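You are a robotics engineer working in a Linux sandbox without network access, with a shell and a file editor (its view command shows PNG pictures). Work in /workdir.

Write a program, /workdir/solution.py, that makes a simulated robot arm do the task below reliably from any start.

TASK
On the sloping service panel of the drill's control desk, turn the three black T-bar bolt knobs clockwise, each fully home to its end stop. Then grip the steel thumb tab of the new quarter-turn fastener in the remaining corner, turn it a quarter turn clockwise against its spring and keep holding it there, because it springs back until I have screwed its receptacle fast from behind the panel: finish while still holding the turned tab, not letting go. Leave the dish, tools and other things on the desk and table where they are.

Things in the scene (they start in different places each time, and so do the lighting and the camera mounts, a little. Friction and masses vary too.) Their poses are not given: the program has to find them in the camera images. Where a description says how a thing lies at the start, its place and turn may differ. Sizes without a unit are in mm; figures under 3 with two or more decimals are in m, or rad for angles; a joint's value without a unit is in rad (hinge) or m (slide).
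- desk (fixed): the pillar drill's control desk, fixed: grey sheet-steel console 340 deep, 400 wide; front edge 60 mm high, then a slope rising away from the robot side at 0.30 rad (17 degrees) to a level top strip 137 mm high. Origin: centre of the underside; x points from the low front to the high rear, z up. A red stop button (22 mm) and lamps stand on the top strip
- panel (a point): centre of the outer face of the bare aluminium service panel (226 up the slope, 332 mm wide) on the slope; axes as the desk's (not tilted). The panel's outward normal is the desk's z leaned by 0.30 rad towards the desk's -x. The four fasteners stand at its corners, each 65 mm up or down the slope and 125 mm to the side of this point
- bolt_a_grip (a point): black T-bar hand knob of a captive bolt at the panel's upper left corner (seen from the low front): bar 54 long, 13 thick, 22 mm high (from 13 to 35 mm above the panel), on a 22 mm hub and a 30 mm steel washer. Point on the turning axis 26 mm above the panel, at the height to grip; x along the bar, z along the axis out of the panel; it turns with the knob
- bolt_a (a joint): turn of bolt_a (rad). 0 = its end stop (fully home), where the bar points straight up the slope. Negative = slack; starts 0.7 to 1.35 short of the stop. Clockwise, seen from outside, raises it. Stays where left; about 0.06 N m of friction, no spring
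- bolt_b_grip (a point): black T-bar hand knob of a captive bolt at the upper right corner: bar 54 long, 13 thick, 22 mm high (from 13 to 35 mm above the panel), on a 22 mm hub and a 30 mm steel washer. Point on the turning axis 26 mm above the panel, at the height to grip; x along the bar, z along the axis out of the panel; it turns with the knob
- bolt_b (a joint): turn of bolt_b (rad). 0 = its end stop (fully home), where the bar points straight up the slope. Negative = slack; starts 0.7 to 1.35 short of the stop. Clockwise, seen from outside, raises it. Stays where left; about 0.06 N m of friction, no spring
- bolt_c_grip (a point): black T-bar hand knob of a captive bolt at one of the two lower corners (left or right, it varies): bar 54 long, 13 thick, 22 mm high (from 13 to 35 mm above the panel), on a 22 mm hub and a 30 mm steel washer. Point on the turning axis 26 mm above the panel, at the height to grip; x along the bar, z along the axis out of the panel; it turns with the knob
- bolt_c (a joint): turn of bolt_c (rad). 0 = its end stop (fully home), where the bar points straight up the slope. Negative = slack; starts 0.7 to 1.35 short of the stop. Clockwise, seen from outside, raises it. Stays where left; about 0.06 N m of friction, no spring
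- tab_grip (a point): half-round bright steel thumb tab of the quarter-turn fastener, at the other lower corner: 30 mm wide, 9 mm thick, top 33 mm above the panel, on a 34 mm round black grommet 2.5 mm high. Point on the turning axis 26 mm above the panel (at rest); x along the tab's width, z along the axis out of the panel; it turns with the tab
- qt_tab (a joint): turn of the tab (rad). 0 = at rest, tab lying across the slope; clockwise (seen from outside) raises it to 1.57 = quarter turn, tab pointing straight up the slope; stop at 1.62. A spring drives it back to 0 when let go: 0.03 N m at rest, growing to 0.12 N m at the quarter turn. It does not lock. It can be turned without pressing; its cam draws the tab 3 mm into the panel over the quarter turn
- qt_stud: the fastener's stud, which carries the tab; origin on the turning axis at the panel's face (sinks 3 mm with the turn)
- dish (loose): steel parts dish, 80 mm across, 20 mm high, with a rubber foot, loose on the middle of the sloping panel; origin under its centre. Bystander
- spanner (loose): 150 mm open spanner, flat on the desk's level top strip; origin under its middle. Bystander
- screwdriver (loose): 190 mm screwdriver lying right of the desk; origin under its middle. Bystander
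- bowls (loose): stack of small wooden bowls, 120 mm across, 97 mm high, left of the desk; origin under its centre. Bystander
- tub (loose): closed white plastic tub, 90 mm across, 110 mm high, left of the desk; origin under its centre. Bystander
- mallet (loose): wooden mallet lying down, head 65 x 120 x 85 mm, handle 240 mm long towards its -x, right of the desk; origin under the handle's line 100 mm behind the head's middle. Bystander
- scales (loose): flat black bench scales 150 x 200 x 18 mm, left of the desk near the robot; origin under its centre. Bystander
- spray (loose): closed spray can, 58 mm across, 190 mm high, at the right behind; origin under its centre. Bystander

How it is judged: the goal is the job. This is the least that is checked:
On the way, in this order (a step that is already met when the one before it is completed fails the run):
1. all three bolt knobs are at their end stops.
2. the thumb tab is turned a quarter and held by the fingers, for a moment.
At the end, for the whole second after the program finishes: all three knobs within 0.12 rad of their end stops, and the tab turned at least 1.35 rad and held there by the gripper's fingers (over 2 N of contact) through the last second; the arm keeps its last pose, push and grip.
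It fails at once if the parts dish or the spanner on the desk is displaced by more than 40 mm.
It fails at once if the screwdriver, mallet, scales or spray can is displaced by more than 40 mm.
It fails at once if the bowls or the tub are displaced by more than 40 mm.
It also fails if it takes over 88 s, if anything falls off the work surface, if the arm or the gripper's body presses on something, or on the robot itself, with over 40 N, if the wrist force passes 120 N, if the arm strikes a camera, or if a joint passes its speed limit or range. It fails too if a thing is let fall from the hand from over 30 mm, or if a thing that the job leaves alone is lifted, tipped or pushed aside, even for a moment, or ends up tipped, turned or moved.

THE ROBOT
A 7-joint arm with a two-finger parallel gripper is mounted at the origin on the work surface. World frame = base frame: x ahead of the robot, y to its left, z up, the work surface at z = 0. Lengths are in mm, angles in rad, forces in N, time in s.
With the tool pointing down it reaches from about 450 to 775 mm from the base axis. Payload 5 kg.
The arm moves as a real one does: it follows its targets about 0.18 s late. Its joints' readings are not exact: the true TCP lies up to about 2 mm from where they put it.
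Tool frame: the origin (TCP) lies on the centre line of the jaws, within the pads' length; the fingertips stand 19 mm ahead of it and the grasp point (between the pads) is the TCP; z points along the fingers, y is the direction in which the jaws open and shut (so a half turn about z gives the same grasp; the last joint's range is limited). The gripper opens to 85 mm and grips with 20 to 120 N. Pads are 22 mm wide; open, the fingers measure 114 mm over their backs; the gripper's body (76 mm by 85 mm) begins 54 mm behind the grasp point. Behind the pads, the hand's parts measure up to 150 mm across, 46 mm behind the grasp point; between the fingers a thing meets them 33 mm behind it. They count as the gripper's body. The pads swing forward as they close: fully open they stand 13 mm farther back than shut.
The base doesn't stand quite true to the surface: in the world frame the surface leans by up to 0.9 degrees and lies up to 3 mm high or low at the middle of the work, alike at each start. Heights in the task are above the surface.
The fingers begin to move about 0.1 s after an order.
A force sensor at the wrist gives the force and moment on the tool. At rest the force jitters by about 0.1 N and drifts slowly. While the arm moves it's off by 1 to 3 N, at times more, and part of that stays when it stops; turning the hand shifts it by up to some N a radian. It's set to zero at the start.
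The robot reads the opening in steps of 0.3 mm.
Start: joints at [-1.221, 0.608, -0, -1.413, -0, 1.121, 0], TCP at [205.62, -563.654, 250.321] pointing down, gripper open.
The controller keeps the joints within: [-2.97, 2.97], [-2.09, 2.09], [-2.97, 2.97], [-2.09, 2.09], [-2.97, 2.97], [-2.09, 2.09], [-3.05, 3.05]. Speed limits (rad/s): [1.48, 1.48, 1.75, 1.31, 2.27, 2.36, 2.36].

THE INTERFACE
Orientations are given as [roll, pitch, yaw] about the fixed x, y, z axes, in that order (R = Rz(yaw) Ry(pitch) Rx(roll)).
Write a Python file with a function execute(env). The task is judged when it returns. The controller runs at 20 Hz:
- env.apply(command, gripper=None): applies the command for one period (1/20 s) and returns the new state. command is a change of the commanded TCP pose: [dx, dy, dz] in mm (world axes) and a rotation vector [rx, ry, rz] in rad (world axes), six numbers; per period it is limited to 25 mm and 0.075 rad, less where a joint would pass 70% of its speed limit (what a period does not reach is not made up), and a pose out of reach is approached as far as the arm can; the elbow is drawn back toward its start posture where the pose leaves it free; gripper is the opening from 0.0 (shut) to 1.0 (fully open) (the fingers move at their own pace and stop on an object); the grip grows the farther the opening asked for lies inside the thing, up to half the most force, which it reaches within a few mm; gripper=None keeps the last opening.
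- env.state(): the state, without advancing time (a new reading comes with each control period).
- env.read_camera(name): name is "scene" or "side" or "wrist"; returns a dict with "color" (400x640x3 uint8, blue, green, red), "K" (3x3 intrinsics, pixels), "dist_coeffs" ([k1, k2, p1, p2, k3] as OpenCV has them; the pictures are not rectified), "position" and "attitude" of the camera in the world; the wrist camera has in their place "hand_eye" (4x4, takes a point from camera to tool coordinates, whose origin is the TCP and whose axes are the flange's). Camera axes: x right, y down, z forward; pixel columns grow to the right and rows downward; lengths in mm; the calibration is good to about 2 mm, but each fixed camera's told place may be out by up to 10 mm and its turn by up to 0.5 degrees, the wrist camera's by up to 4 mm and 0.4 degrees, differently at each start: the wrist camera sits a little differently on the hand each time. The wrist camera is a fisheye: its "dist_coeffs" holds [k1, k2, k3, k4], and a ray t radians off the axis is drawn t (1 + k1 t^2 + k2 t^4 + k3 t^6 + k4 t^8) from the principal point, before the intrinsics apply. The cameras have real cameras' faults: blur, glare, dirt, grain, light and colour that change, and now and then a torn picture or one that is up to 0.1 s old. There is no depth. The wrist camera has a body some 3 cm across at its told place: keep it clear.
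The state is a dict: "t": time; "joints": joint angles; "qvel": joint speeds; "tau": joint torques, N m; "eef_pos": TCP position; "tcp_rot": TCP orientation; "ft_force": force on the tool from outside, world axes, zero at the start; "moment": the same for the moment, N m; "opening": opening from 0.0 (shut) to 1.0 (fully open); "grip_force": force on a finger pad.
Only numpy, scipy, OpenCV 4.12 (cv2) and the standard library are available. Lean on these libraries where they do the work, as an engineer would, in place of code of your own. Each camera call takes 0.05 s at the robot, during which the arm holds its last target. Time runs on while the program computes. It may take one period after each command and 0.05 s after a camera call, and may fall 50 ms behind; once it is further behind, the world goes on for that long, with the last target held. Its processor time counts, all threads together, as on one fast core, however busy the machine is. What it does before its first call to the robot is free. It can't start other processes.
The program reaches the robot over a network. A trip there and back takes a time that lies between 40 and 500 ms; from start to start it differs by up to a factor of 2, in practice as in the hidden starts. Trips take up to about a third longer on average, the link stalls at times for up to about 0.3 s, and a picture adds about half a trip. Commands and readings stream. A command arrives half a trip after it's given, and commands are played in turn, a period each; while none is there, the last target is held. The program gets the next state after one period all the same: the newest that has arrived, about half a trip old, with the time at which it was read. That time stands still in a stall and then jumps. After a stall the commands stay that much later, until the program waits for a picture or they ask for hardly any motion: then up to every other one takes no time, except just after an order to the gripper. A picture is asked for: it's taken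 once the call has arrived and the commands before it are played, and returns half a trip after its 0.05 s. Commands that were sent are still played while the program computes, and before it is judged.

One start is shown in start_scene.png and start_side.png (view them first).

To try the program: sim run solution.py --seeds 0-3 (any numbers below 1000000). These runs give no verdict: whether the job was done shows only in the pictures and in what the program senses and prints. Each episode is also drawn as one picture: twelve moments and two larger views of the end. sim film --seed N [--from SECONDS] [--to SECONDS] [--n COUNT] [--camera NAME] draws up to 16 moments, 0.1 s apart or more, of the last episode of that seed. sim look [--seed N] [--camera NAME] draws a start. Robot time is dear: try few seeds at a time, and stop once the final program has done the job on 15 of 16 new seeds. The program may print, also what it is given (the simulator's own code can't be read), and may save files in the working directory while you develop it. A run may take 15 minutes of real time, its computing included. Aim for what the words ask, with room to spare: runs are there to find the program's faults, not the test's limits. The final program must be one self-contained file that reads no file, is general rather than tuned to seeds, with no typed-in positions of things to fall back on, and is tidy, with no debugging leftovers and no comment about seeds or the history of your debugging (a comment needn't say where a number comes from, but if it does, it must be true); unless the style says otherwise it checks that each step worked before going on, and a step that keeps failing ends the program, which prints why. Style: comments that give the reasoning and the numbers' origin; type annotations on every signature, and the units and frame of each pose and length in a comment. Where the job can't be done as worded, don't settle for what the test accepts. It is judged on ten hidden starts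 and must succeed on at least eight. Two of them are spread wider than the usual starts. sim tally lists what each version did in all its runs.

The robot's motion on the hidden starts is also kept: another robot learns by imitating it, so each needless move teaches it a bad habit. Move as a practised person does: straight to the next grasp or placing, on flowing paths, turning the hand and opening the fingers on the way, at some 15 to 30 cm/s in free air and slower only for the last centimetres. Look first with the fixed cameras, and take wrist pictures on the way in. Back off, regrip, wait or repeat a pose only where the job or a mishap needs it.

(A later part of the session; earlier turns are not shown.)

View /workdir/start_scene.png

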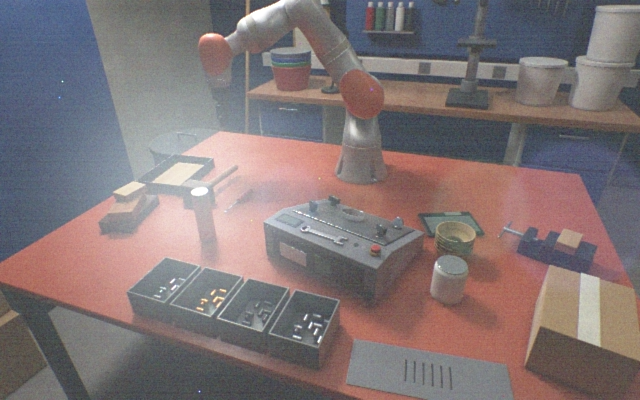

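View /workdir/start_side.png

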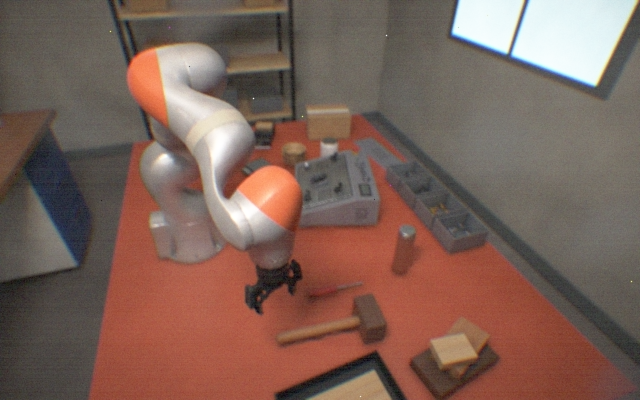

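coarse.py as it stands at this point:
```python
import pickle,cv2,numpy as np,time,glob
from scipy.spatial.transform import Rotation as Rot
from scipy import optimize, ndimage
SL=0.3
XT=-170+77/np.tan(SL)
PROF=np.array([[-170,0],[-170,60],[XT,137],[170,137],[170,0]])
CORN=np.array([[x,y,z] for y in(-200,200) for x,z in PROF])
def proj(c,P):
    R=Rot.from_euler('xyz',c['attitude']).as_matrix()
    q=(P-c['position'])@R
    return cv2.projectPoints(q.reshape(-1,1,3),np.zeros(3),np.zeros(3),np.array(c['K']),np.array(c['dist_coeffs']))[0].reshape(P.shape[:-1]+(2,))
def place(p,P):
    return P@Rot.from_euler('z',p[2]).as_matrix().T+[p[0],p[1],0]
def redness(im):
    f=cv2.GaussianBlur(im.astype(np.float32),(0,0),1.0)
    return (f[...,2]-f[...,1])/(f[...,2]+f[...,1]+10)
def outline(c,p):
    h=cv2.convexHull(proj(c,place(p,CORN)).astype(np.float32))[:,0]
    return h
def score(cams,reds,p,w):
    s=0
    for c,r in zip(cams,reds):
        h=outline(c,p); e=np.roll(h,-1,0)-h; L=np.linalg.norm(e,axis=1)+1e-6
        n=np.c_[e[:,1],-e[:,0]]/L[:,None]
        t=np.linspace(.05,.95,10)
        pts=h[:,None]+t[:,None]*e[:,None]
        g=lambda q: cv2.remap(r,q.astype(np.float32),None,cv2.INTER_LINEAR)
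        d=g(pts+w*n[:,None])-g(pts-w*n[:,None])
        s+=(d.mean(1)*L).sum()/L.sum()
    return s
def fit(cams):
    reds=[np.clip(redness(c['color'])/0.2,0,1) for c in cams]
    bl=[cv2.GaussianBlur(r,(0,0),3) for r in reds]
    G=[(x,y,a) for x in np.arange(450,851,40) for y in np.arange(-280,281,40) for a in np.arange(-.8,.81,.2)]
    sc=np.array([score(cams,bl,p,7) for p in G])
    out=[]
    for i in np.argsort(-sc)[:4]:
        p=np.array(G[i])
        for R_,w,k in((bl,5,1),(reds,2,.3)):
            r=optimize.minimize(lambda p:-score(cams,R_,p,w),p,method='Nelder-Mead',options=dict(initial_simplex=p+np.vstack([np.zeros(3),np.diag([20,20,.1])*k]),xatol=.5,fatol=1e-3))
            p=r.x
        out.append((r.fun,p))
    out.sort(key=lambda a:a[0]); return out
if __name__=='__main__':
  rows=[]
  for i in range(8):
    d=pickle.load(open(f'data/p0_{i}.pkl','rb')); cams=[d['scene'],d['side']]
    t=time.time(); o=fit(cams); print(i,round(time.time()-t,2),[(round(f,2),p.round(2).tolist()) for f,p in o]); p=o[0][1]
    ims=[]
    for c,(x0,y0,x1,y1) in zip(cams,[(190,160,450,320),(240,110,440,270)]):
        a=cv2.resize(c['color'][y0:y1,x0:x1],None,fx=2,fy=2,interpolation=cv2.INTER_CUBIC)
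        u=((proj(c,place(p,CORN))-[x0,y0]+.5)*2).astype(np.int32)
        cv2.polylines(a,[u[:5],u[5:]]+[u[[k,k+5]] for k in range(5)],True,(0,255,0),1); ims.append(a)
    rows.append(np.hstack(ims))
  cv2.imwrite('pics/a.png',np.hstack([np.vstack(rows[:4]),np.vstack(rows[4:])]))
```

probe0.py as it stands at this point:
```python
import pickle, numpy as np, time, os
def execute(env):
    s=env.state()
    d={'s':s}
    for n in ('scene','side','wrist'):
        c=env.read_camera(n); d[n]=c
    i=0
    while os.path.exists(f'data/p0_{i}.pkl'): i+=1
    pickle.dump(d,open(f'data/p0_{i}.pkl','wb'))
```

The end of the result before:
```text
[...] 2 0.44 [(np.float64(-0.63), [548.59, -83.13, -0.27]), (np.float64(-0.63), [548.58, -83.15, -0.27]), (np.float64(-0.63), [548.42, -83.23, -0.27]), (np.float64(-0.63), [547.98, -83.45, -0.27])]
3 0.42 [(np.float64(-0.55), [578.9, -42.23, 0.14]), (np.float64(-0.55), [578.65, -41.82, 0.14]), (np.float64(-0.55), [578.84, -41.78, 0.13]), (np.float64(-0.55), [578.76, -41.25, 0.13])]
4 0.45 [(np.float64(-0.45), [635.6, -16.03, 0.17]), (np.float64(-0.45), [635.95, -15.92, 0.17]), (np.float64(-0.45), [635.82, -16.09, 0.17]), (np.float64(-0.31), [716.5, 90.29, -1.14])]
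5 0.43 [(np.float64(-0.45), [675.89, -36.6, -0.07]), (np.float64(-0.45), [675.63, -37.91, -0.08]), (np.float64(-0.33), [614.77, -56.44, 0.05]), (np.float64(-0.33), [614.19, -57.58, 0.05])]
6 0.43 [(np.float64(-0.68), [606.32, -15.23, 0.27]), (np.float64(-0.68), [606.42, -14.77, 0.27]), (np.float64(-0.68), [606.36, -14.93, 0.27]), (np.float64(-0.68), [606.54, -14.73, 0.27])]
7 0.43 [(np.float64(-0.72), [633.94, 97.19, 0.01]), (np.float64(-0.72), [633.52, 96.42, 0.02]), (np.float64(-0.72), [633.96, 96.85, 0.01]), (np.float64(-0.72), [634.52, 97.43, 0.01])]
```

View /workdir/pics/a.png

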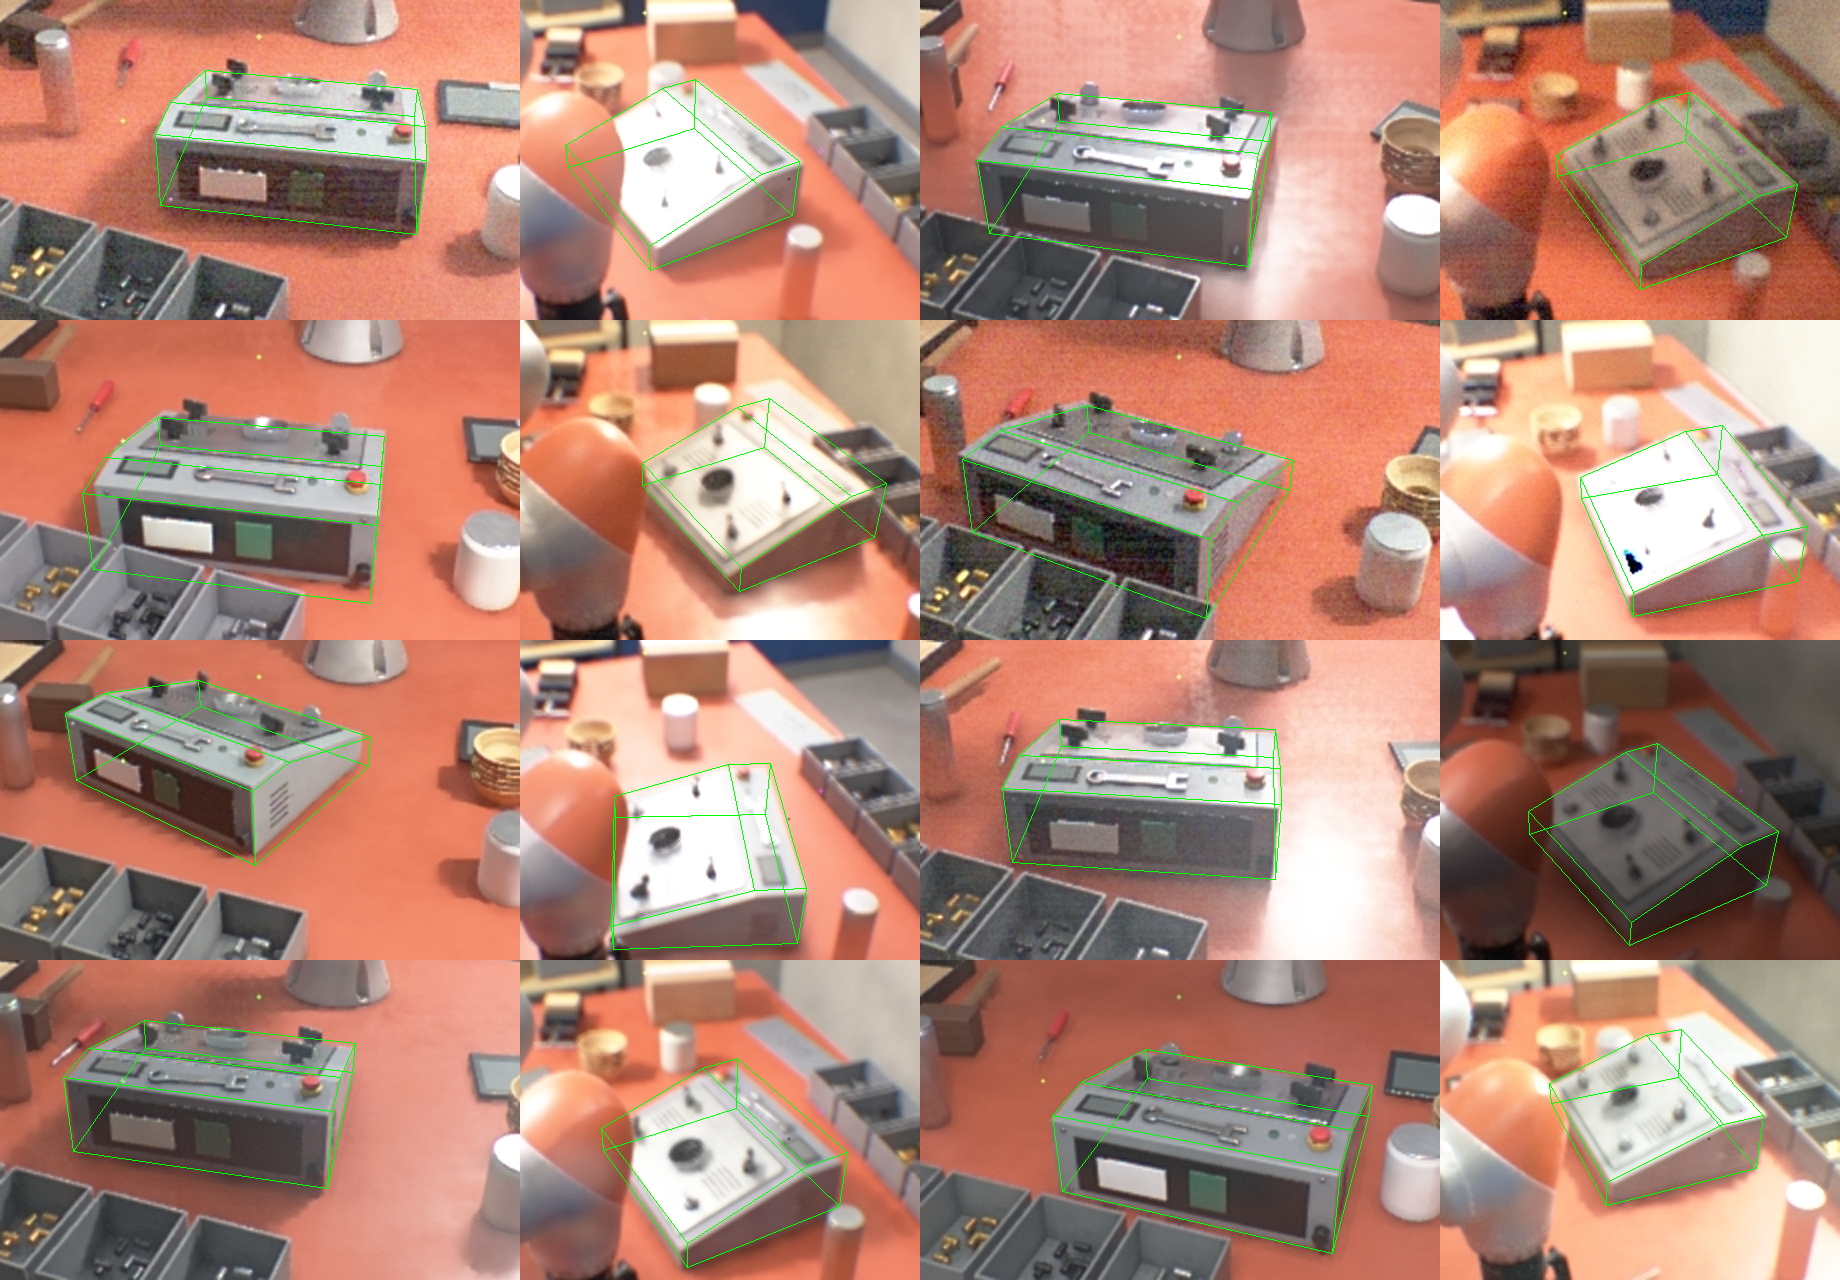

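```bash
cd /workdir; python3 - <<'E'
src=open('coarse.py').read().split("if __name__")[0]
src+='''
import os
def execute(env):
    log=[];pics=[]
    cams=[env.read_camera('scene'),env.read_camera('side')]
    def snap(tag):
        c=env.read_camera('wrist'); pics.append((tag,c,env.state()))
    snap('start')
    p=fit(cams)[0][1]; print(p)
    s=env.state(); cur=[np.array(s['eef_pos']),Rot.from_euler('xyz',s['tcp_rot'])]
    Rp=Rot.from_euler('z',p[2])*Rot.from_euler('y',-SL); o=place(p,np.array([-45.5,0,98.5]))
    def go(u,yaw,g=None):
        P=o+Rp.apply(u)
        R=Rp*Rot.from_euler('z',yaw)*Rot.from_euler('x',np.pi)
        for k in range(60):
            w=P-R.apply([0,0,280.4])-[0,0,360]
            if np.linalg.norm(w)>425: break
            ax=np.cross([0,0,1],w); R=Rot.from_rotvec(.01*ax/np.linalg.norm(ax))*R
        print('lean',k)
        rv=(R*cur[1].inv()).as_rotvec(); d=P-cur[0]
        n=int(20*1.57*max(np.linalg.norm(d)/300,np.linalg.norm(rv)/1.2,.3))
        f=np.diff((1-np.cos(np.linspace(0,np.pi,n+1)))/2)
        for a in list(f)+[0]*8:
            s=env.apply(np.r_[d*a,rv*a],g); cur[0]=cur[0]+d*a; cur[1]=Rot.from_rotvec(rv*a)*cur[1]; log.append((cur[0],cur[1].as_rotvec(),s))
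        snap((u,yaw)); s=env.state()
        print(round(s['t'],2),(s['eef_pos']-cur[0]).round(2),(Rot.from_euler('xyz',s['tcp_rot'])*cur[1].inv()).as_rotvec().round(4),s['joints'].round(2),s['ft_force'].round(1),s['opening'])
    go([0,-70,190],1.2,.55)
    go([-65,-125,85],1.2)
    go([65,-125,85],1.0)
    go([65,125,85],0.)
    go([-65,125,85],1.2)
    pickle.dump(dict(cams=cams,p=p,log=log,pics=pics),open(f'data/p1_{int(p[0])}_{int(p[1])}.pkl','wb'))
'''
open('probe1.py','w').write(src)
E
sim run probe1.py --seeds 0,4,5 || sim run probe1.py --seeds 0-2; ls data
```

```text
seed 0: ran (12.42 s, 0.3 s of it while the program computed)
  peaks (forces smoothed over 0.04 s; joint_speed as a share of its limit): {'wrist_N': 1.93, 'joint_speed': 0.69}
  printed:
    [5.32345988e+02 7.44852748e+01 2.10550251e-01]
    lean 5
    4.65 [ 4.06 -2.3   2.38] [-0.0012  0.0037 -0.0003] [-0.54  0.14  0.48 -2.03  0.02  0.75 -1.49] [-1.  -1.8 -0.5] 0.5512295081967212
    lean 22
    5.89 [ 4.11 -2.14  2.57] [-0.0013  0.0035  0.0003] [-0.56  0.43  0.35 -2.03 -0.02  0.66 -1.62] [-0.9 -1.7 -0.3] 0.5512295081967212
    lean 0
    7.11 [ 3.89 -2.3   2.32] [-0.0005  0.0042  0.0004] [-0.33  0.46  0.23 -1.86 -0.01  0.56 -1.34] [-1.6 -1.3 -0.5] 0.5512295081967212
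    lean 0
    8.95 [  6.04 -10.92   2.35] [-0.0075  0.0005  0.0349] [ 0.48  0.41 -0.13 -1.93  0.02  0.51  0.11] [-1.6 -0.6 -0.4] 0.5512295081967212
    lean 31
    11.09 [  6.07 -10.75   2.37] [-0.002   0.0063  0.0339] [ 0.33  0.4   0.14 -2.05 -0.2   0.73 -0.85] [-0.9 -1.6 -0.2] 0.5512295081967212
seed 4: ran (12.48 s, 0.51 s of it while the program computed)
  peaks (forces smoothed over 0.04 s; joint_speed as a share of its limit): {'wrist_N': 2.1, 'joint_speed': 0.66}
  printed:
    [ 6.35598566e+02 -1.60331932e+01  1.68009424e-01]
    lean 0
    4.88 [-0.03 -0.02 -0.02] [ 0.      0.0001 -0.0002] [-0.61  0.37  0.46 -1.78 -0.08  0.75 -1.52] [1.3 0.4 0.3] 0.5512295081967212
    lean 0
    6.09 [0.03 0.1  0.2 ] [ 0.  0. -0.] [-0.64  0.54  0.34 -1.89 -0.04  0.48 -1.71] [ 1.4  0.6 -0.1] 0.5512295081967212
    lean 0
    7.27 [-0.22 -0.04 -0.08] [-0.0001 -0.      0.0004] [-0.4   0.67  0.19 -1.51  0.01  0.7  -1.44] [1.3 0.4 0.4] 0.5512295081967212
    lean 0
    9.08 [ 0.02 -0.13 -0.  ] [-0.0002 -0.      0.0006] [ 0.27  0.56 -0.13 -1.69  0.12  0.6  -0.09] [ 0.9 -0.2  0.3] 0.5512295081967212
    lean 4
    11.16 [ 0.04 -0.    0.02] [ 0.0001  0.     -0.0005] [ 0.04  0.42  0.16 -2.05 -0.17  0.42 -1.04] [1.2 0.7 0.4] 0.5512295081967212
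seed 5: ran (12.17 s, 0.32 s of it while the program computed)
  peaks (forces smoothed over 0.04 s; joint_speed as a share of its limit): {'wrist_N': 2.04, 'joint_speed': 0.65}
  printed:
    [ 6.75891416e+02 -3.65993477e+01 -7.30210996e-02]
    lean 0
    4.39 [-0.03 -0.02 -0.02] [ 0.      0.     -0.0002] [-0.49  0.39  0.39 -1.74 -0.18  0.75 -1.17] [-0.2 -1.1  0.1] 0.5512295081967212
    lean 0
    5.65 [0.05 0.08 0.16] [ 0.  0. -0.] [-0.52  0.53  0.26 -1.89 -0.14  0.45 -1.32] [-0.  -1.4 -0.6] 0.5512295081967212
    lean 0
    6.87 [-2.54  0.16 -0.81] [-0.0012  0.0001  0.004 ] [-0.37  0.68  0.16 -1.49 -0.07  0.69 -1.15] [-0.1 -1.  -0.3] 0.5512295081967212
    lean 0
    8.72 [-2.37  0.03 -0.75] [-0.0013  0.0001  0.0042] [ 0.27  0.69 -0.17 -1.47  0.06  0.7   0.18] [ 0.1 -0.6 -0.2] 0.5512295081967212
    lean 0
    10.83 [-2.33  0.15 -0.73] [-0.001   0.0001  0.0033] [ 0.17  0.52  0.06 -1.88 -0.26  0.46 -0.69] [ 0.1 -1.1  0.2] 0.5512295081967212
seed 0 drawn, picture: /workdir/pics/film_11_0.png
seed 4 drawn, picture: /workdir/pics/film_11_4.png
seed 5 drawn, picture: /workdir/pics/film_11_5.png
3 run
p0_0.pkl
p0_1.pkl
p0_2.pkl
p0_3.pkl
p0_4.pkl
p0_5.pkl
p0_6.pkl
p0_7.pkl
p1_532_74.pkl
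p1_635_-16.pkl
p1_675_-36.pkl
```

```bash
cd /workdir; cat > v1.py <<'E'
import pickle,cv2,numpy as np,glob
rows=[]
for f in sorted(glob.glob('data/p1_*')):
    d=pickle.load(open(f,'rb'))
    rows.append(np.vstack([c['color'] for t,c,s in d['pics'][1:]]))
cv2.imwrite('pics/a.png',np.hstack(rows))
E
python3 v1.py
```

View /workdir/pics/a.png

View /workdir/pics/film_11_0.png

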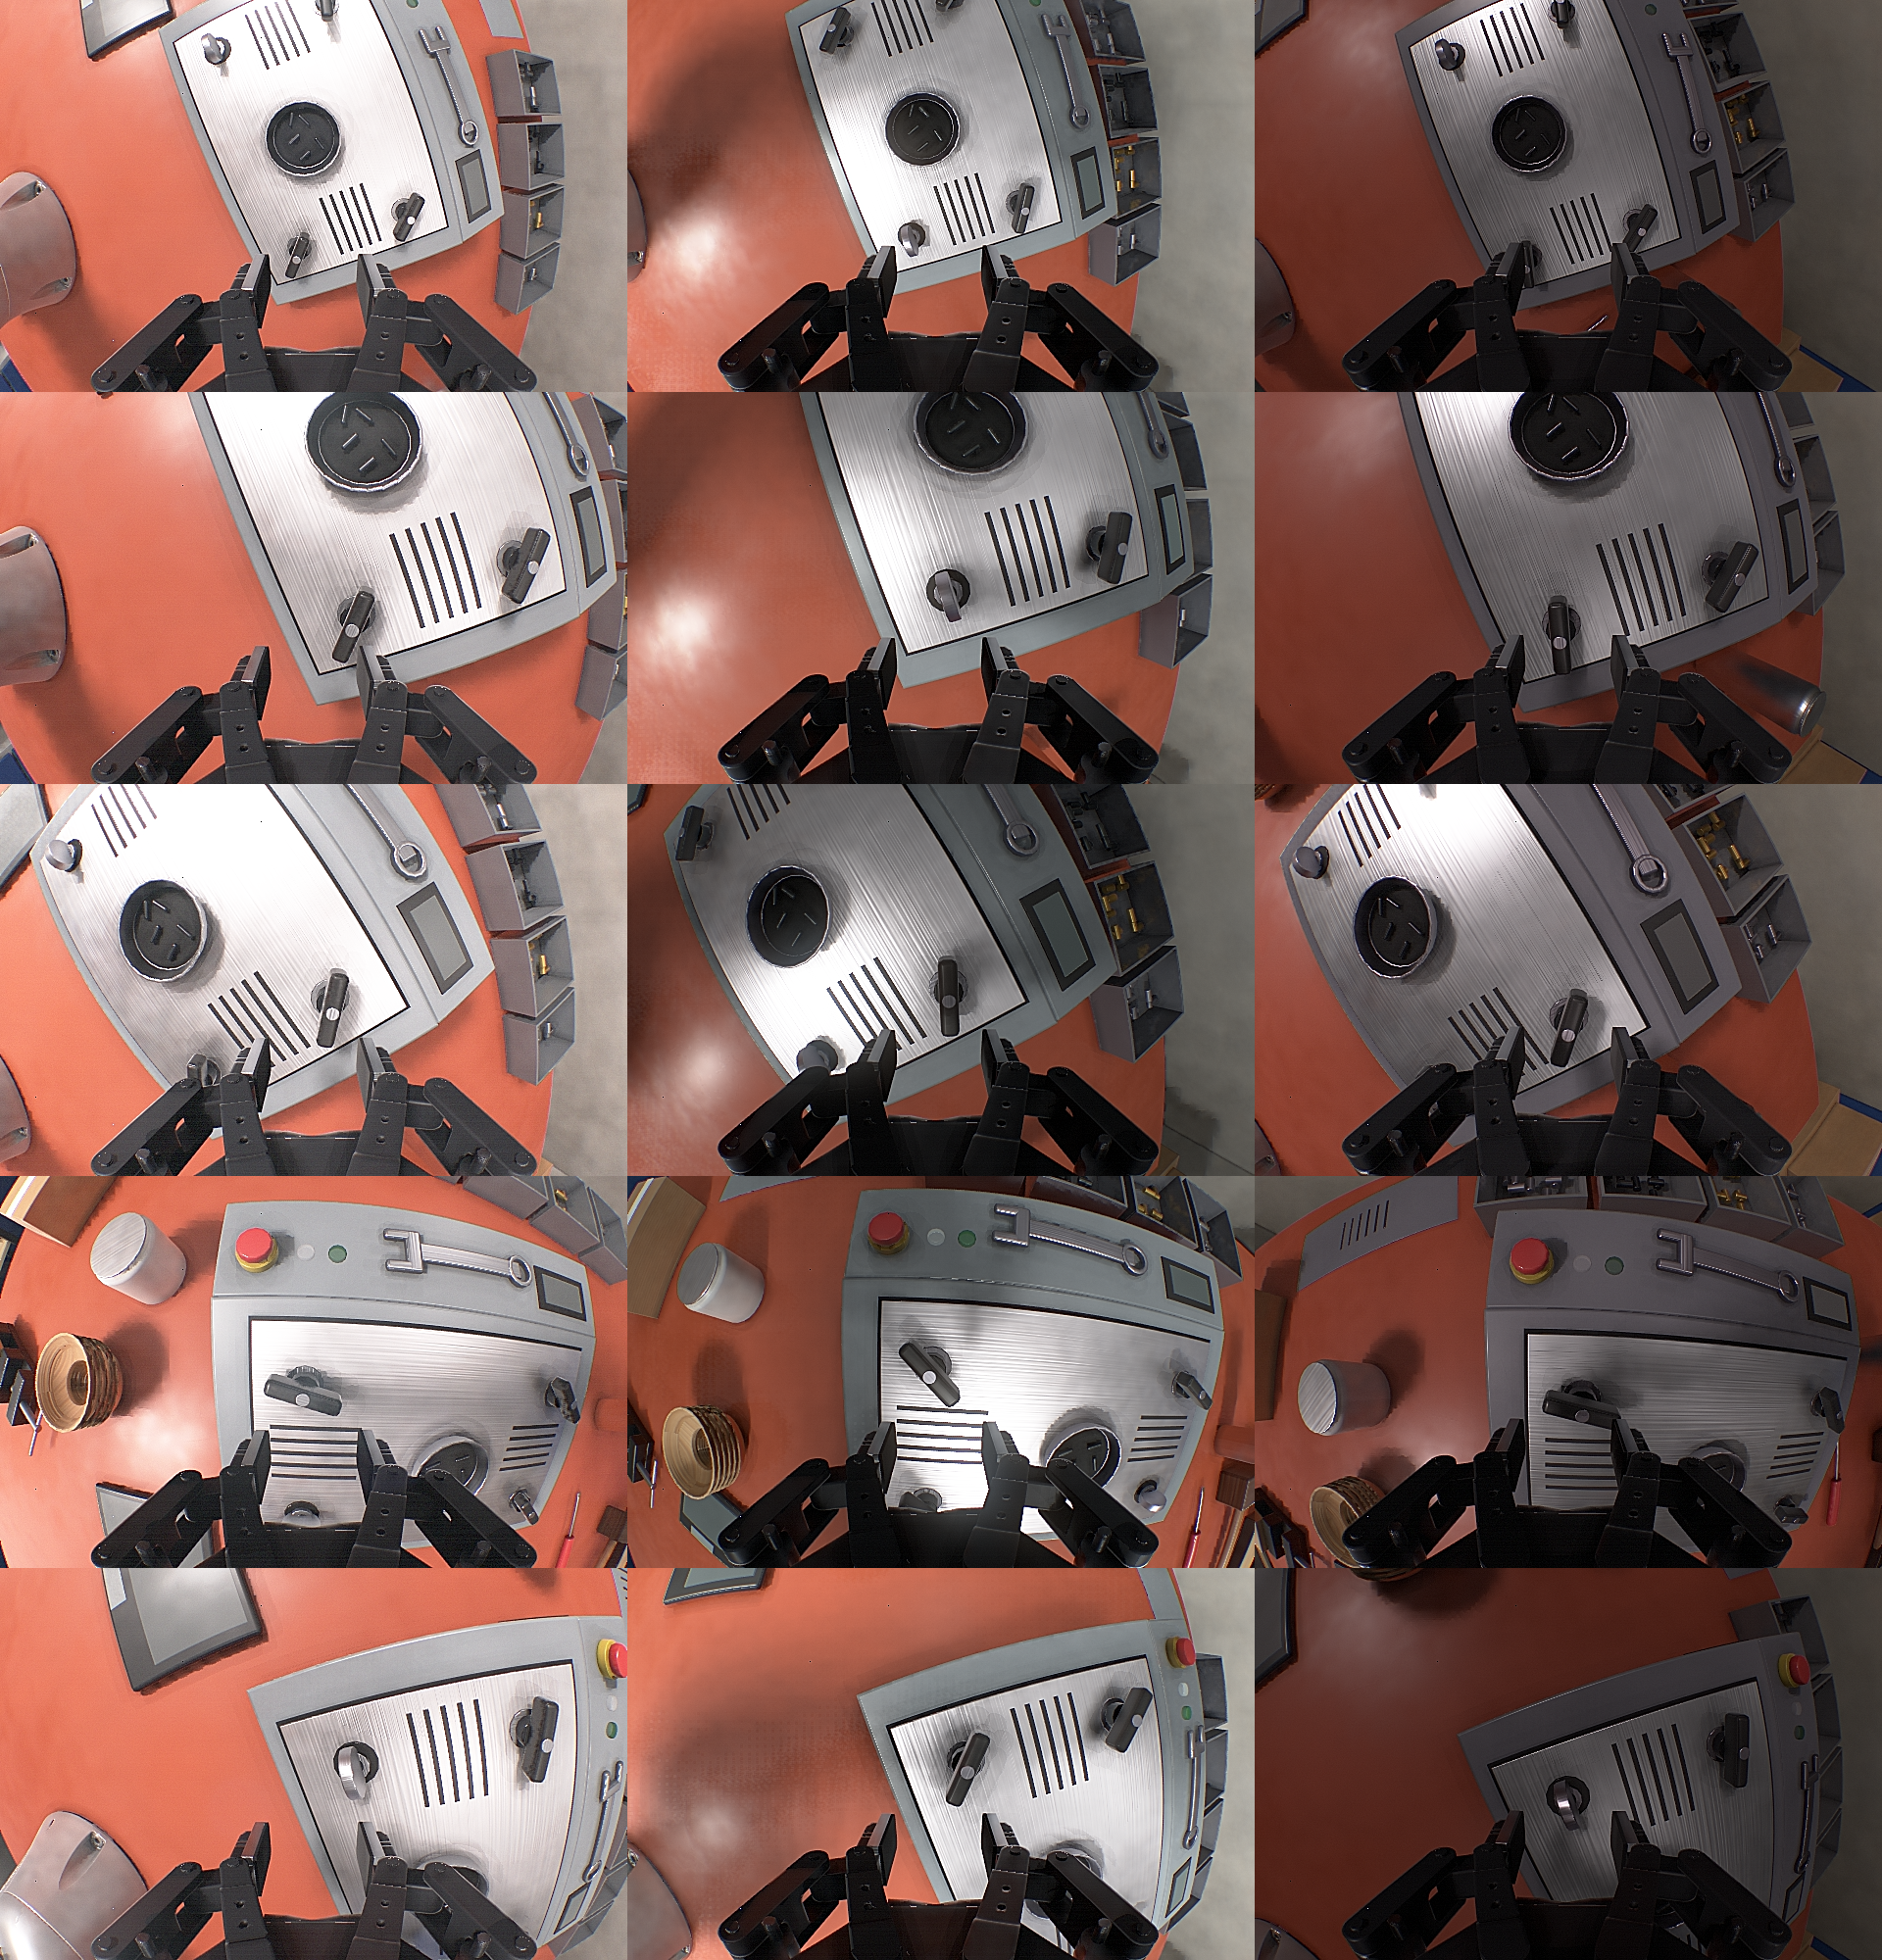

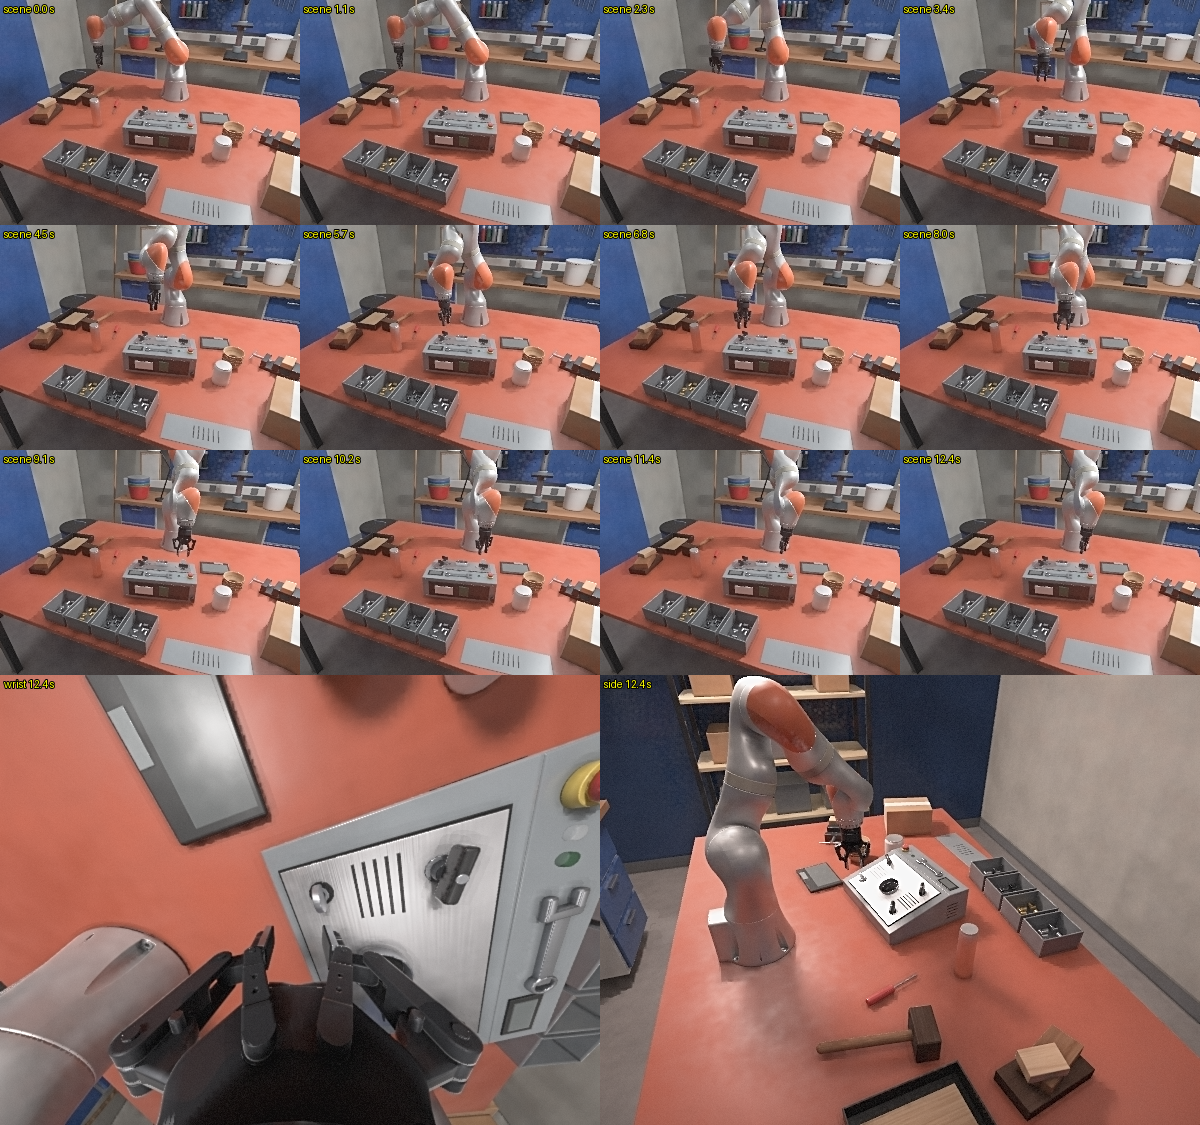

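```bash
cd /workdir; cat > rect.py <<'E'
import pickle,cv2,numpy as np,glob
from scipy.spatial.transform import Rotation as Rot
from scipy import optimize, ndimage
from coarse import place
def T(R,p):
    M=np.eye(4);M[:3,:3]=R.as_matrix();M[:3,3]=p;return M
def ex(v): return T(Rot.from_rotvec(v[3:]),v[:3])
def pr(c,M,P):
    q=P.reshape(-1,3)@M[:3,:3].T+M[:3,3]
    r=np.hypot(q[:,0],q[:,1])+1e-9;t=np.arctan2(r,q[:,2]);k=c['dist_coeffs']
    d=t*(1+k[0]*t**2+k[1]*t**4+k[2]*t**6+k[3]*t**8)/r
    K=c['K'];return np.c_[K[0,0]*d*q[:,0]+K[0,2],K[1,1]*d*q[:,1]+K[1,2]].reshape(P.shape[:-1]+(2,))
def ortho(c,M,s=2,z=0):
    X,Y=np.meshgrid(np.arange(140*s,-140*s-1,-1)/s,np.arange(200*s,-200*s-1,-1)/s,indexing='ij')
    return cv2.remap(c['color'],pr(c,M,np.dstack([X,Y,X*0+z])).astype(np.float32),None,cv2.INTER_CUBIC)
def tool(s): return T(Rot.from_euler('xyz',s['tcp_rot']),s['eef_pos'])
if __name__=='__main__':
  rows=[]
  for f in sorted(glob.glob('data/p1_*')):
    d=pickle.load(open(f,'rb'));p=d['p']
    W=T(Rot.from_euler('z',p[2])*Rot.from_euler('y',-.3),place(p,np.array([-45.5,0,98.5])))
    rows.append(np.hstack([ortho(c,np.linalg.inv(tool(s)@c['hand_eye'])@W) for t,c,s in [d['pics'][i] for i in (1,5)]]))
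  cv2.imwrite('pics/a.png',np.vstack(rows))
E
python3 rect.py
```

View /workdir/pics/a.png

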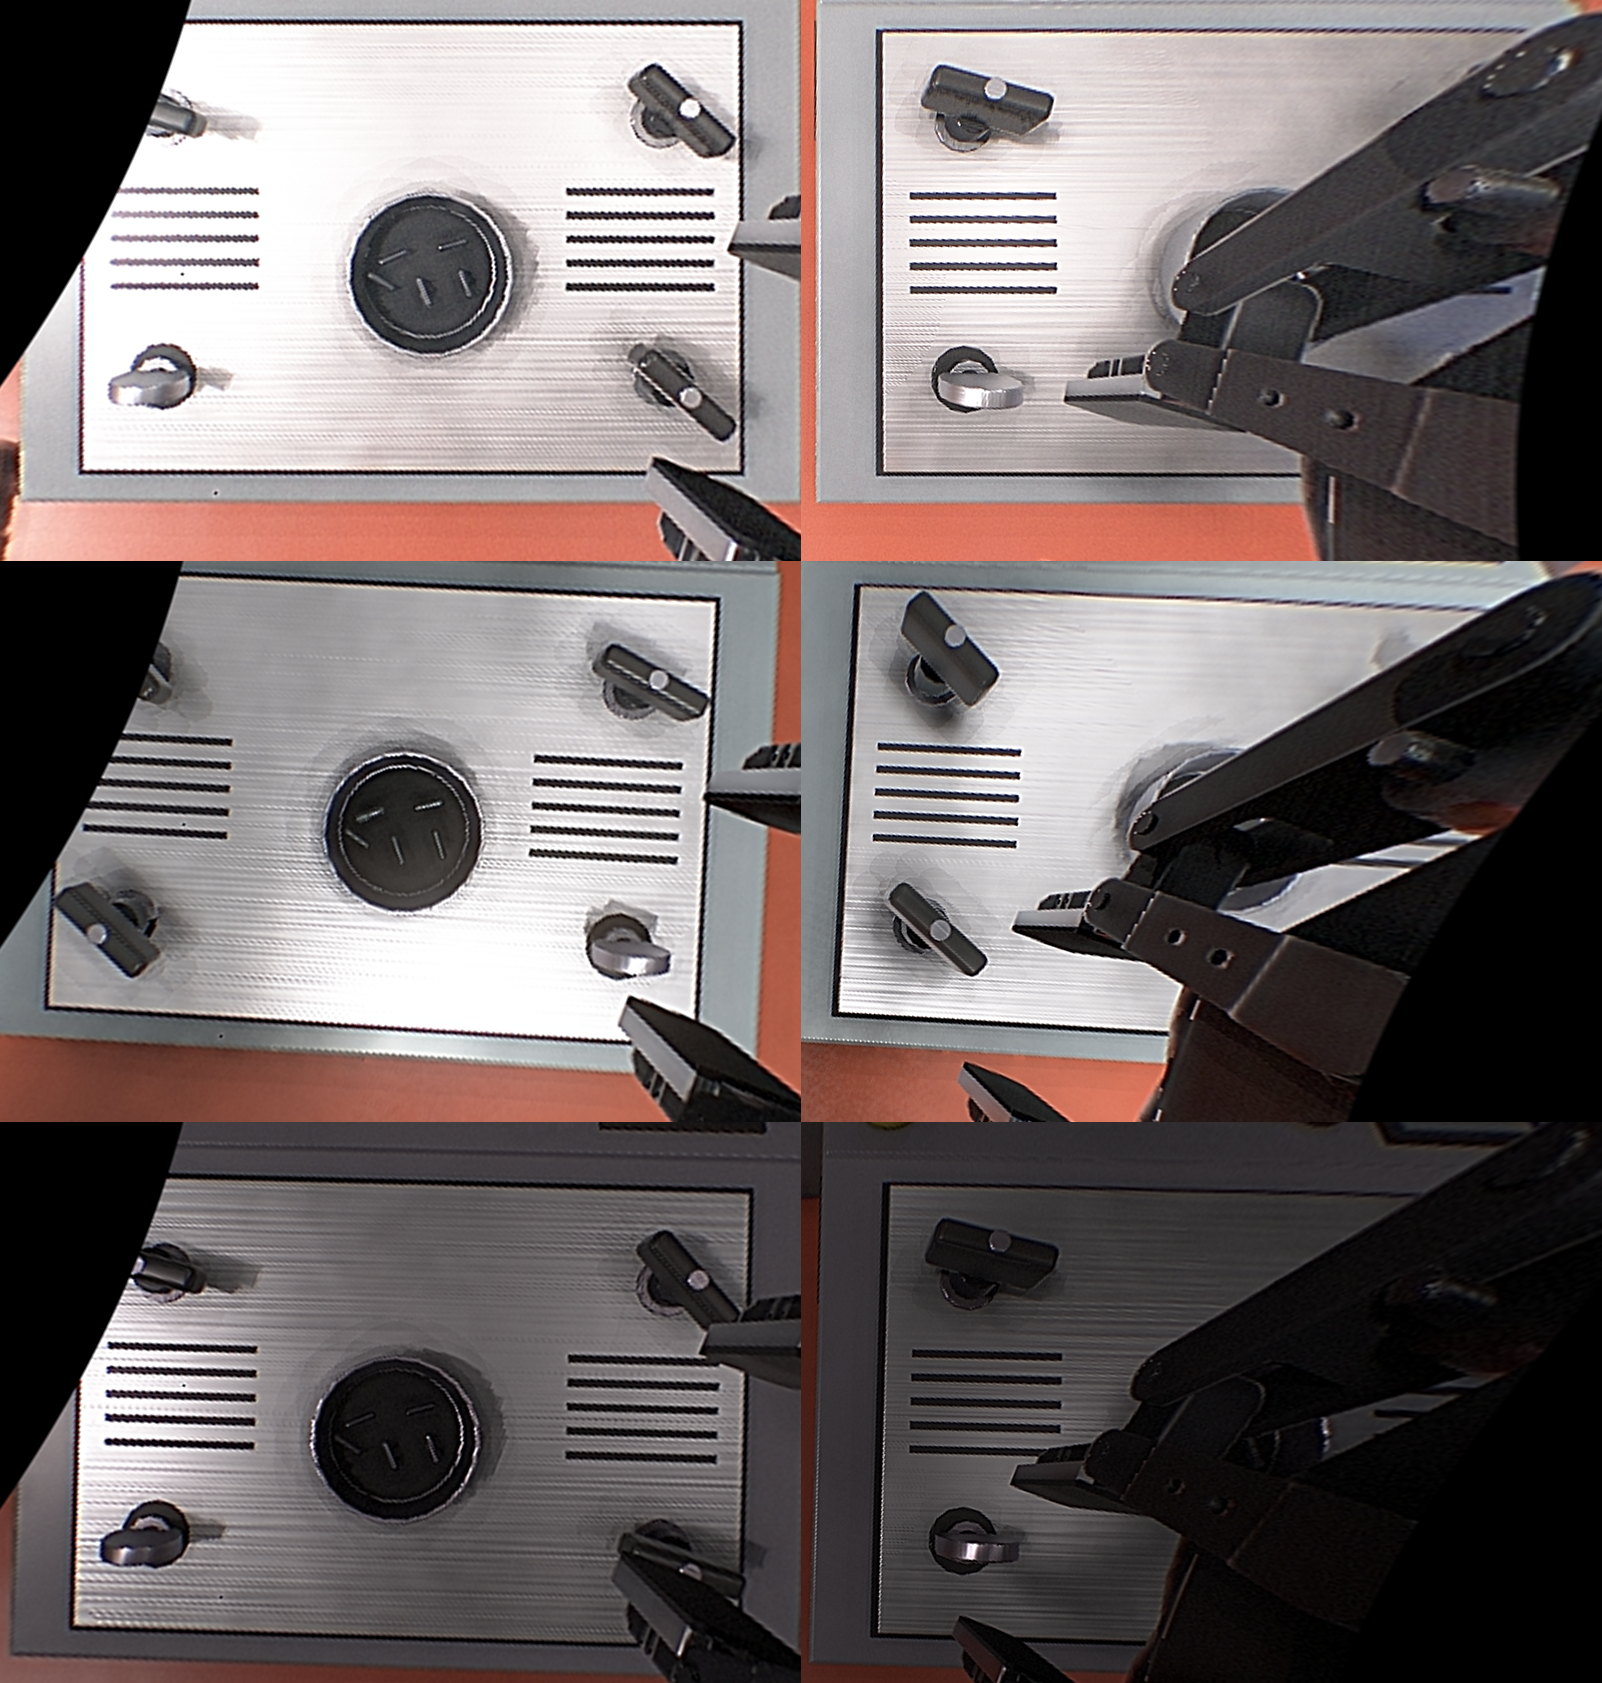

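```bash
cd /workdir; cat > track.py <<'E'
from rect import *
import time
SX,SY0,SY1,SW=4.,77.,151.,2.
def model():
    P=[];N=[];G=[]
    def add(x,y,n,g):
        for a,b in np.broadcast(x,y): P.append((a,b,0));N.append(n+(0,));G.append(g)
    for s in(-1,1):
        add(s*113,np.arange(-160,161,8),(s,0),f'rimx{s}')
        add(np.arange(-108,109,6),s*166,(0,s),f'rimy{s}')
        for k in range(-2,3):
            x=SX+12*k
            for e in(-1,1): add(x+e*SW,s*np.linspace(SY0+5,SY1-5,5),(-e,0),f'slot{s}{k}{e}')
            add(x,s*SY0,(0,s),f'in{s}');add(x,s*SY1,(0,-s),f'out{s}')
    return np.array(P,float),np.array(N,float),np.array(G)
P,N,G=model()
def gray(c): return np.sqrt(cv2.cvtColor(c['color'],cv2.COLOR_BGR2GRAY).astype(np.float32)+0)**2
def samp(g,uv): 
    sh=uv.shape[:-1]
    return cv2.remap(g,uv.reshape(sh[0],-1,2).astype(np.float32),None,cv2.INTER_LINEAR,borderValue=np.nan).reshape(sh)
def edges(c,M,rng):
    g=gray(c);t=np.arange(-rng-2,rng+2.01,.25);Tn=np.cross(N,[0,0,1])
    Q=P[:,None,None]+t[None,:,None,None]*N[:,None,None]+np.array([-1,0,1])[None,None,:,None]*Tn[:,None,None]
    v=samp(g,pr(c,M,Q)).mean(2)
    d=-ndimage.gaussian_filter1d(v,2.5,axis=1,order=1)[:,8:-8];t=t[8:-8]
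    ok=np.isfinite(v).all(1);d=np.nan_to_num(d);i=d.argmax(1);j=np.clip(i,1,len(t)-2);r=np.arange(len(P))
    a,b,e=d[r,j-1],d[r,j],d[r,j+1];off=t[j]+.25*.5*(a-e)/(a-2*b+e-1e-9)
    hi=v[r,j+8-6];lo=v[r,j+8+6]
    ok&=(i==j)&(hi-lo>8)&(lo<.7*hi)
    uv=pr(c,M,P+off[:,None]*N);tv=pr(c,M,P+off[:,None]*N+Tn)-uv;nv=np.c_[-tv[:,1],tv[:,0]];nv/=np.linalg.norm(nv,axis=1)[:,None]
    nv*=np.sign(((pr(c,M,P+N)-pr(c,M,P))*nv).sum(1))[:,None]
    ok&=uv[:,1]<255
    return ok,uv,nv,off
def single(c,M):
    for rng in (5,3,2):
        ok,uv,nv,off=edges(c,M,rng)
        f=lambda x:np.r_[((pr(c,M@ex(x[:6]),P[ok])-uv[ok])*nv[ok]).sum(1)+x[6],x[:6]/[20,20,20,.05,.05,.05]]
        r=optimize.least_squares(f,np.zeros(7),loss='cauchy',f_scale=.5,x_scale=[1,1,1,.005,.005,.005,1]);M=M@ex(r.x[:6])
    return M,r,ok
def match(c,M):
    X,Y=np.meshgrid(np.arange(-190,191,1.),np.arange(-240,241,1.),indexing='ij')
    g=cv2.remap(np.log(gray(c)+8),pr(c,M,np.dstack([X,Y,0*X])).astype(np.float32),None,cv2.INTER_LINEAR)
    bh=cv2.GaussianBlur(np.minimum(cv2.morphologyEx(g,cv2.MORPH_BLACKHAT,np.ones((7,7))),.7),(0,0),1.5)
    best=(-1,)
    for a in np.arange(-.2,.201,.02):
        q=Rot.from_euler('z',a).apply(P+1.5*N);t=np.zeros((301,381),np.float32);t[np.round(q[:,0]).astype(int)+150,np.round(q[:,1]).astype(int)+190]=1
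        r=cv2.matchTemplate(bh,t,cv2.TM_CCORR)/len(P);_,m,_,l=cv2.minMaxLoc(r)
        if m>best[0]:best=(m,l[1]-40,l[0]-50,a)
    return best
if __name__=='__main__':
  res={};rows=[]
  for f in sorted(glob.glob('data/p1_*')):
    d=pickle.load(open(f,'rb'));p=d['p']
    W=T(Rot.from_euler('z',p[2])*Rot.from_euler('y',-.3),place(p,np.array([-45.5,0,98.5])))
    _,c,s=d['pics'][1];b=match(c,np.linalg.inv(tool(s)@c['hand_eye'])@W);print(f,b);W=W@ex(np.array([b[1],b[2],0,0,0,b[3]]))
    V=[]
    for tag,c,s in d['pics'][1:]:
        C=tool(s)@c['hand_eye'];M,r,ok=single(c,np.linalg.inv(C)@W);Wi=C@M
        if not V: W=Wi
        ok,uv,nv,off=edges(c,M,2);V.append((c,s,ok,uv,nv,M))
        print(Wi[:3,3].round(1),Rot.from_matrix(Wi[:3,:3]).as_euler('xyz').round(4),ok.sum(),np.median(abs(r.fun)).round(2),r.x[6].round(2))
        for g,o in zip(G[ok],off[ok]):res.setdefault(g,[]).append(o)
    def F(x):
        o=[x[6:9]/2.5,x[9:12]/.004]
        for i,(c,s,ok,uv,nv,_) in enumerate(V):
            e=x[12+7*i:19+7*i]
            M=np.linalg.inv(tool(s)@ex(e[:6])@ex(x[6:12])@c['hand_eye'])@W@ex(x[:6])
            z=(((pr(c,M,P[ok])-uv[ok])*nv[ok]).sum(1)+e[6])/.5
            o+=[np.sign(z)*np.sqrt(np.log1p(z*z)),e[:3]/.4,e[3:6]/.001]
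        return np.concatenate(o)
    r=optimize.least_squares(F,np.zeros(12+7*len(V)),x_scale='jac');Wf=W@ex(r.x[:6])
    print('W',Wf[:3,3].round(1),Rot.from_matrix(Wf[:3,:3]).as_euler('xyz').round(4),'he',r.x[6:9].round(2),r.x[9:12].round(4));print((r.x[12:].reshape(-1,7)*[1,1,1,1e3,1e3,1e3,1]).round(2))
  for g in res:print(g,len(res[g]),np.median(res[g]).round(2),end=' | ')
E
python3 track.py
```

```text
data/p1_532_74.pkl (0.34918200969696045, 17, -3, np.float64(-1.1102230246251565e-16))
[505.8  63.   98.4] [ 0.0012 -0.2934  0.2082] 211 0.1 0.26
[507.6  61.8  98.6] [ 0.0013 -0.2873  0.2087] 126 0.07 0.06
[506.   64.1 100.4] [ 0.0058 -0.3035  0.2067] 138 0.14 0.27
[501.8  62.9  93.6] [ 0.0068 -0.3018  0.208 ] 63 0.07 0.82
[504.9  60.8  98.5] [-0.0039 -0.2878  0.2097] 123 0.08 0.03
W [504.3  64.7  98.4] [-0.0042 -0.2938  0.2204] he [ 1.97 -2.02  0.18] [-0.0035 -0.0008 -0.0108]
[[-0.19  0.3  -0.4  -0.05 -0.27 -0.7   0.23]
 [-0.12 -0.39  0.02 -0.39 -0.    0.11  0.04]
 [-0.27  0.17  0.3   0.89 -0.53 -0.63  0.3 ]
 [ 0.11 -0.07  0.    0.01  0.07 -0.04  0.09]
 [ 0.5  -0.06  0.08 -0.68  0.68  0.58  0.  ]]
data/p1_635_-16.pkl (0.29254093766212463, 18, 14, np.float64(-0.06000000000000008))
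[608.5  -9.9  94.7] [-0.0004 -0.2924  0.1115] 204 0.05 0.11
[609.4 -10.5  95.4] [ 0.0014 -0.291   0.111 ] 135 0.1 0.02
[608.9  -8.7  96.2] [ 0.0033 -0.3014  0.1094] 140 0.1 0.04
[606.9 -11.5  94.3] [-0.0018 -0.3111  0.1116] 93 0.07 0.1
[607.1 -11.7  93.8] [ 0.0032 -0.2884  0.1135] 126 0.07 0.03
W [606.8 -10.9  94.6] [-0.0055 -0.2938  0.1219] he [-0.72 -0.93 -0.22] [-0.0013 -0.0023 -0.0098]
[[-0.04  0.05 -0.34 -0.09  0.17 -0.18  0.1 ]
 [-0.25 -0.21 -0.19 -0.35 -0.01 -0.1  -0.01]
 [-0.36  0.33  0.29  0.96 -0.68 -0.93  0.02]
 [ 0.04 -0.11  0.17  0.28  0.01 -0.11  0.13]
 [ 0.6  -0.08  0.06 -0.89  0.37  0.71 -0.  ]]
data/p1_675_-36.pkl (0.4268537759780884, -4, -5, np.float64(-0.0200000000000001))
[626.6 -37.8  96.6] [ 0.0005 -0.3    -0.1022] 200 0.07 0.09
[627.3 -39.7  97.5] [ 0.0024 -0.2951 -0.103 ] 123 0.09 -0.02
[627.6 -37.3  97.8] [ 0.0018 -0.3038 -0.1031] 136 0.12 0.11
[623.4 -41.5  91.9] [ 0.0173 -0.2857 -0.1048] 53 0.07 0.68
[623.1 -40.   96. ] [ 0.001  -0.2926 -0.1025] 111 0.07 -0.04
W [622.9 -40.6  95.8] [-0.0048 -0.2977 -0.087 ] he [-2.62 -1.69  0.02] [-0.001  -0.0023 -0.0145]
[[-0.29  0.08 -0.34  0.35 -0.25 -0.15  0.08]
 [-0.1  -0.27 -0.01 -0.26  0.14 -0.11 -0.03]
 [-0.37  0.18  0.2   0.41 -0.55 -1.01  0.11]
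 [ 0.04 -0.13 -0.01  0.01  0.05  0.27 -0.28]
 [ 0.65  0.09  0.17 -0.57  0.46  0.09 -0.08]]
rimx-1 271 0.07 | rimy-1 133 0.05 | slot-1-2-1 35 -0.15 | slot-1-21 35 0.17 | in-1 46 1.24 | slot-1-1-1 37 0.02 | slot-1-11 38 0.14 | slot-10-1 38 0.16 | slot-101 38 0.1 | slot-11-1 40 0.07 | slot-111 42 -0.15 | slot-12-1 47 0.22 | slot-121 52 -0.14 | rimx1 419 0.08 | rimy1 214 0.04 | slot1-2-1 44 0.03 | slot1-21 44 0.34 | in1 44 0.57 | out1 21 -1.38 | slot1-1-1 43 -0.05 | slot1-11 43 0.09 | slot10-1 42 0.09 | slot101 42 0.1 | slot11-1 43 0.25 | slot111 44 0.08 | slot12-1 43 0.41 | slot121 43 0.04 | out-1 1 -1.27 |
```

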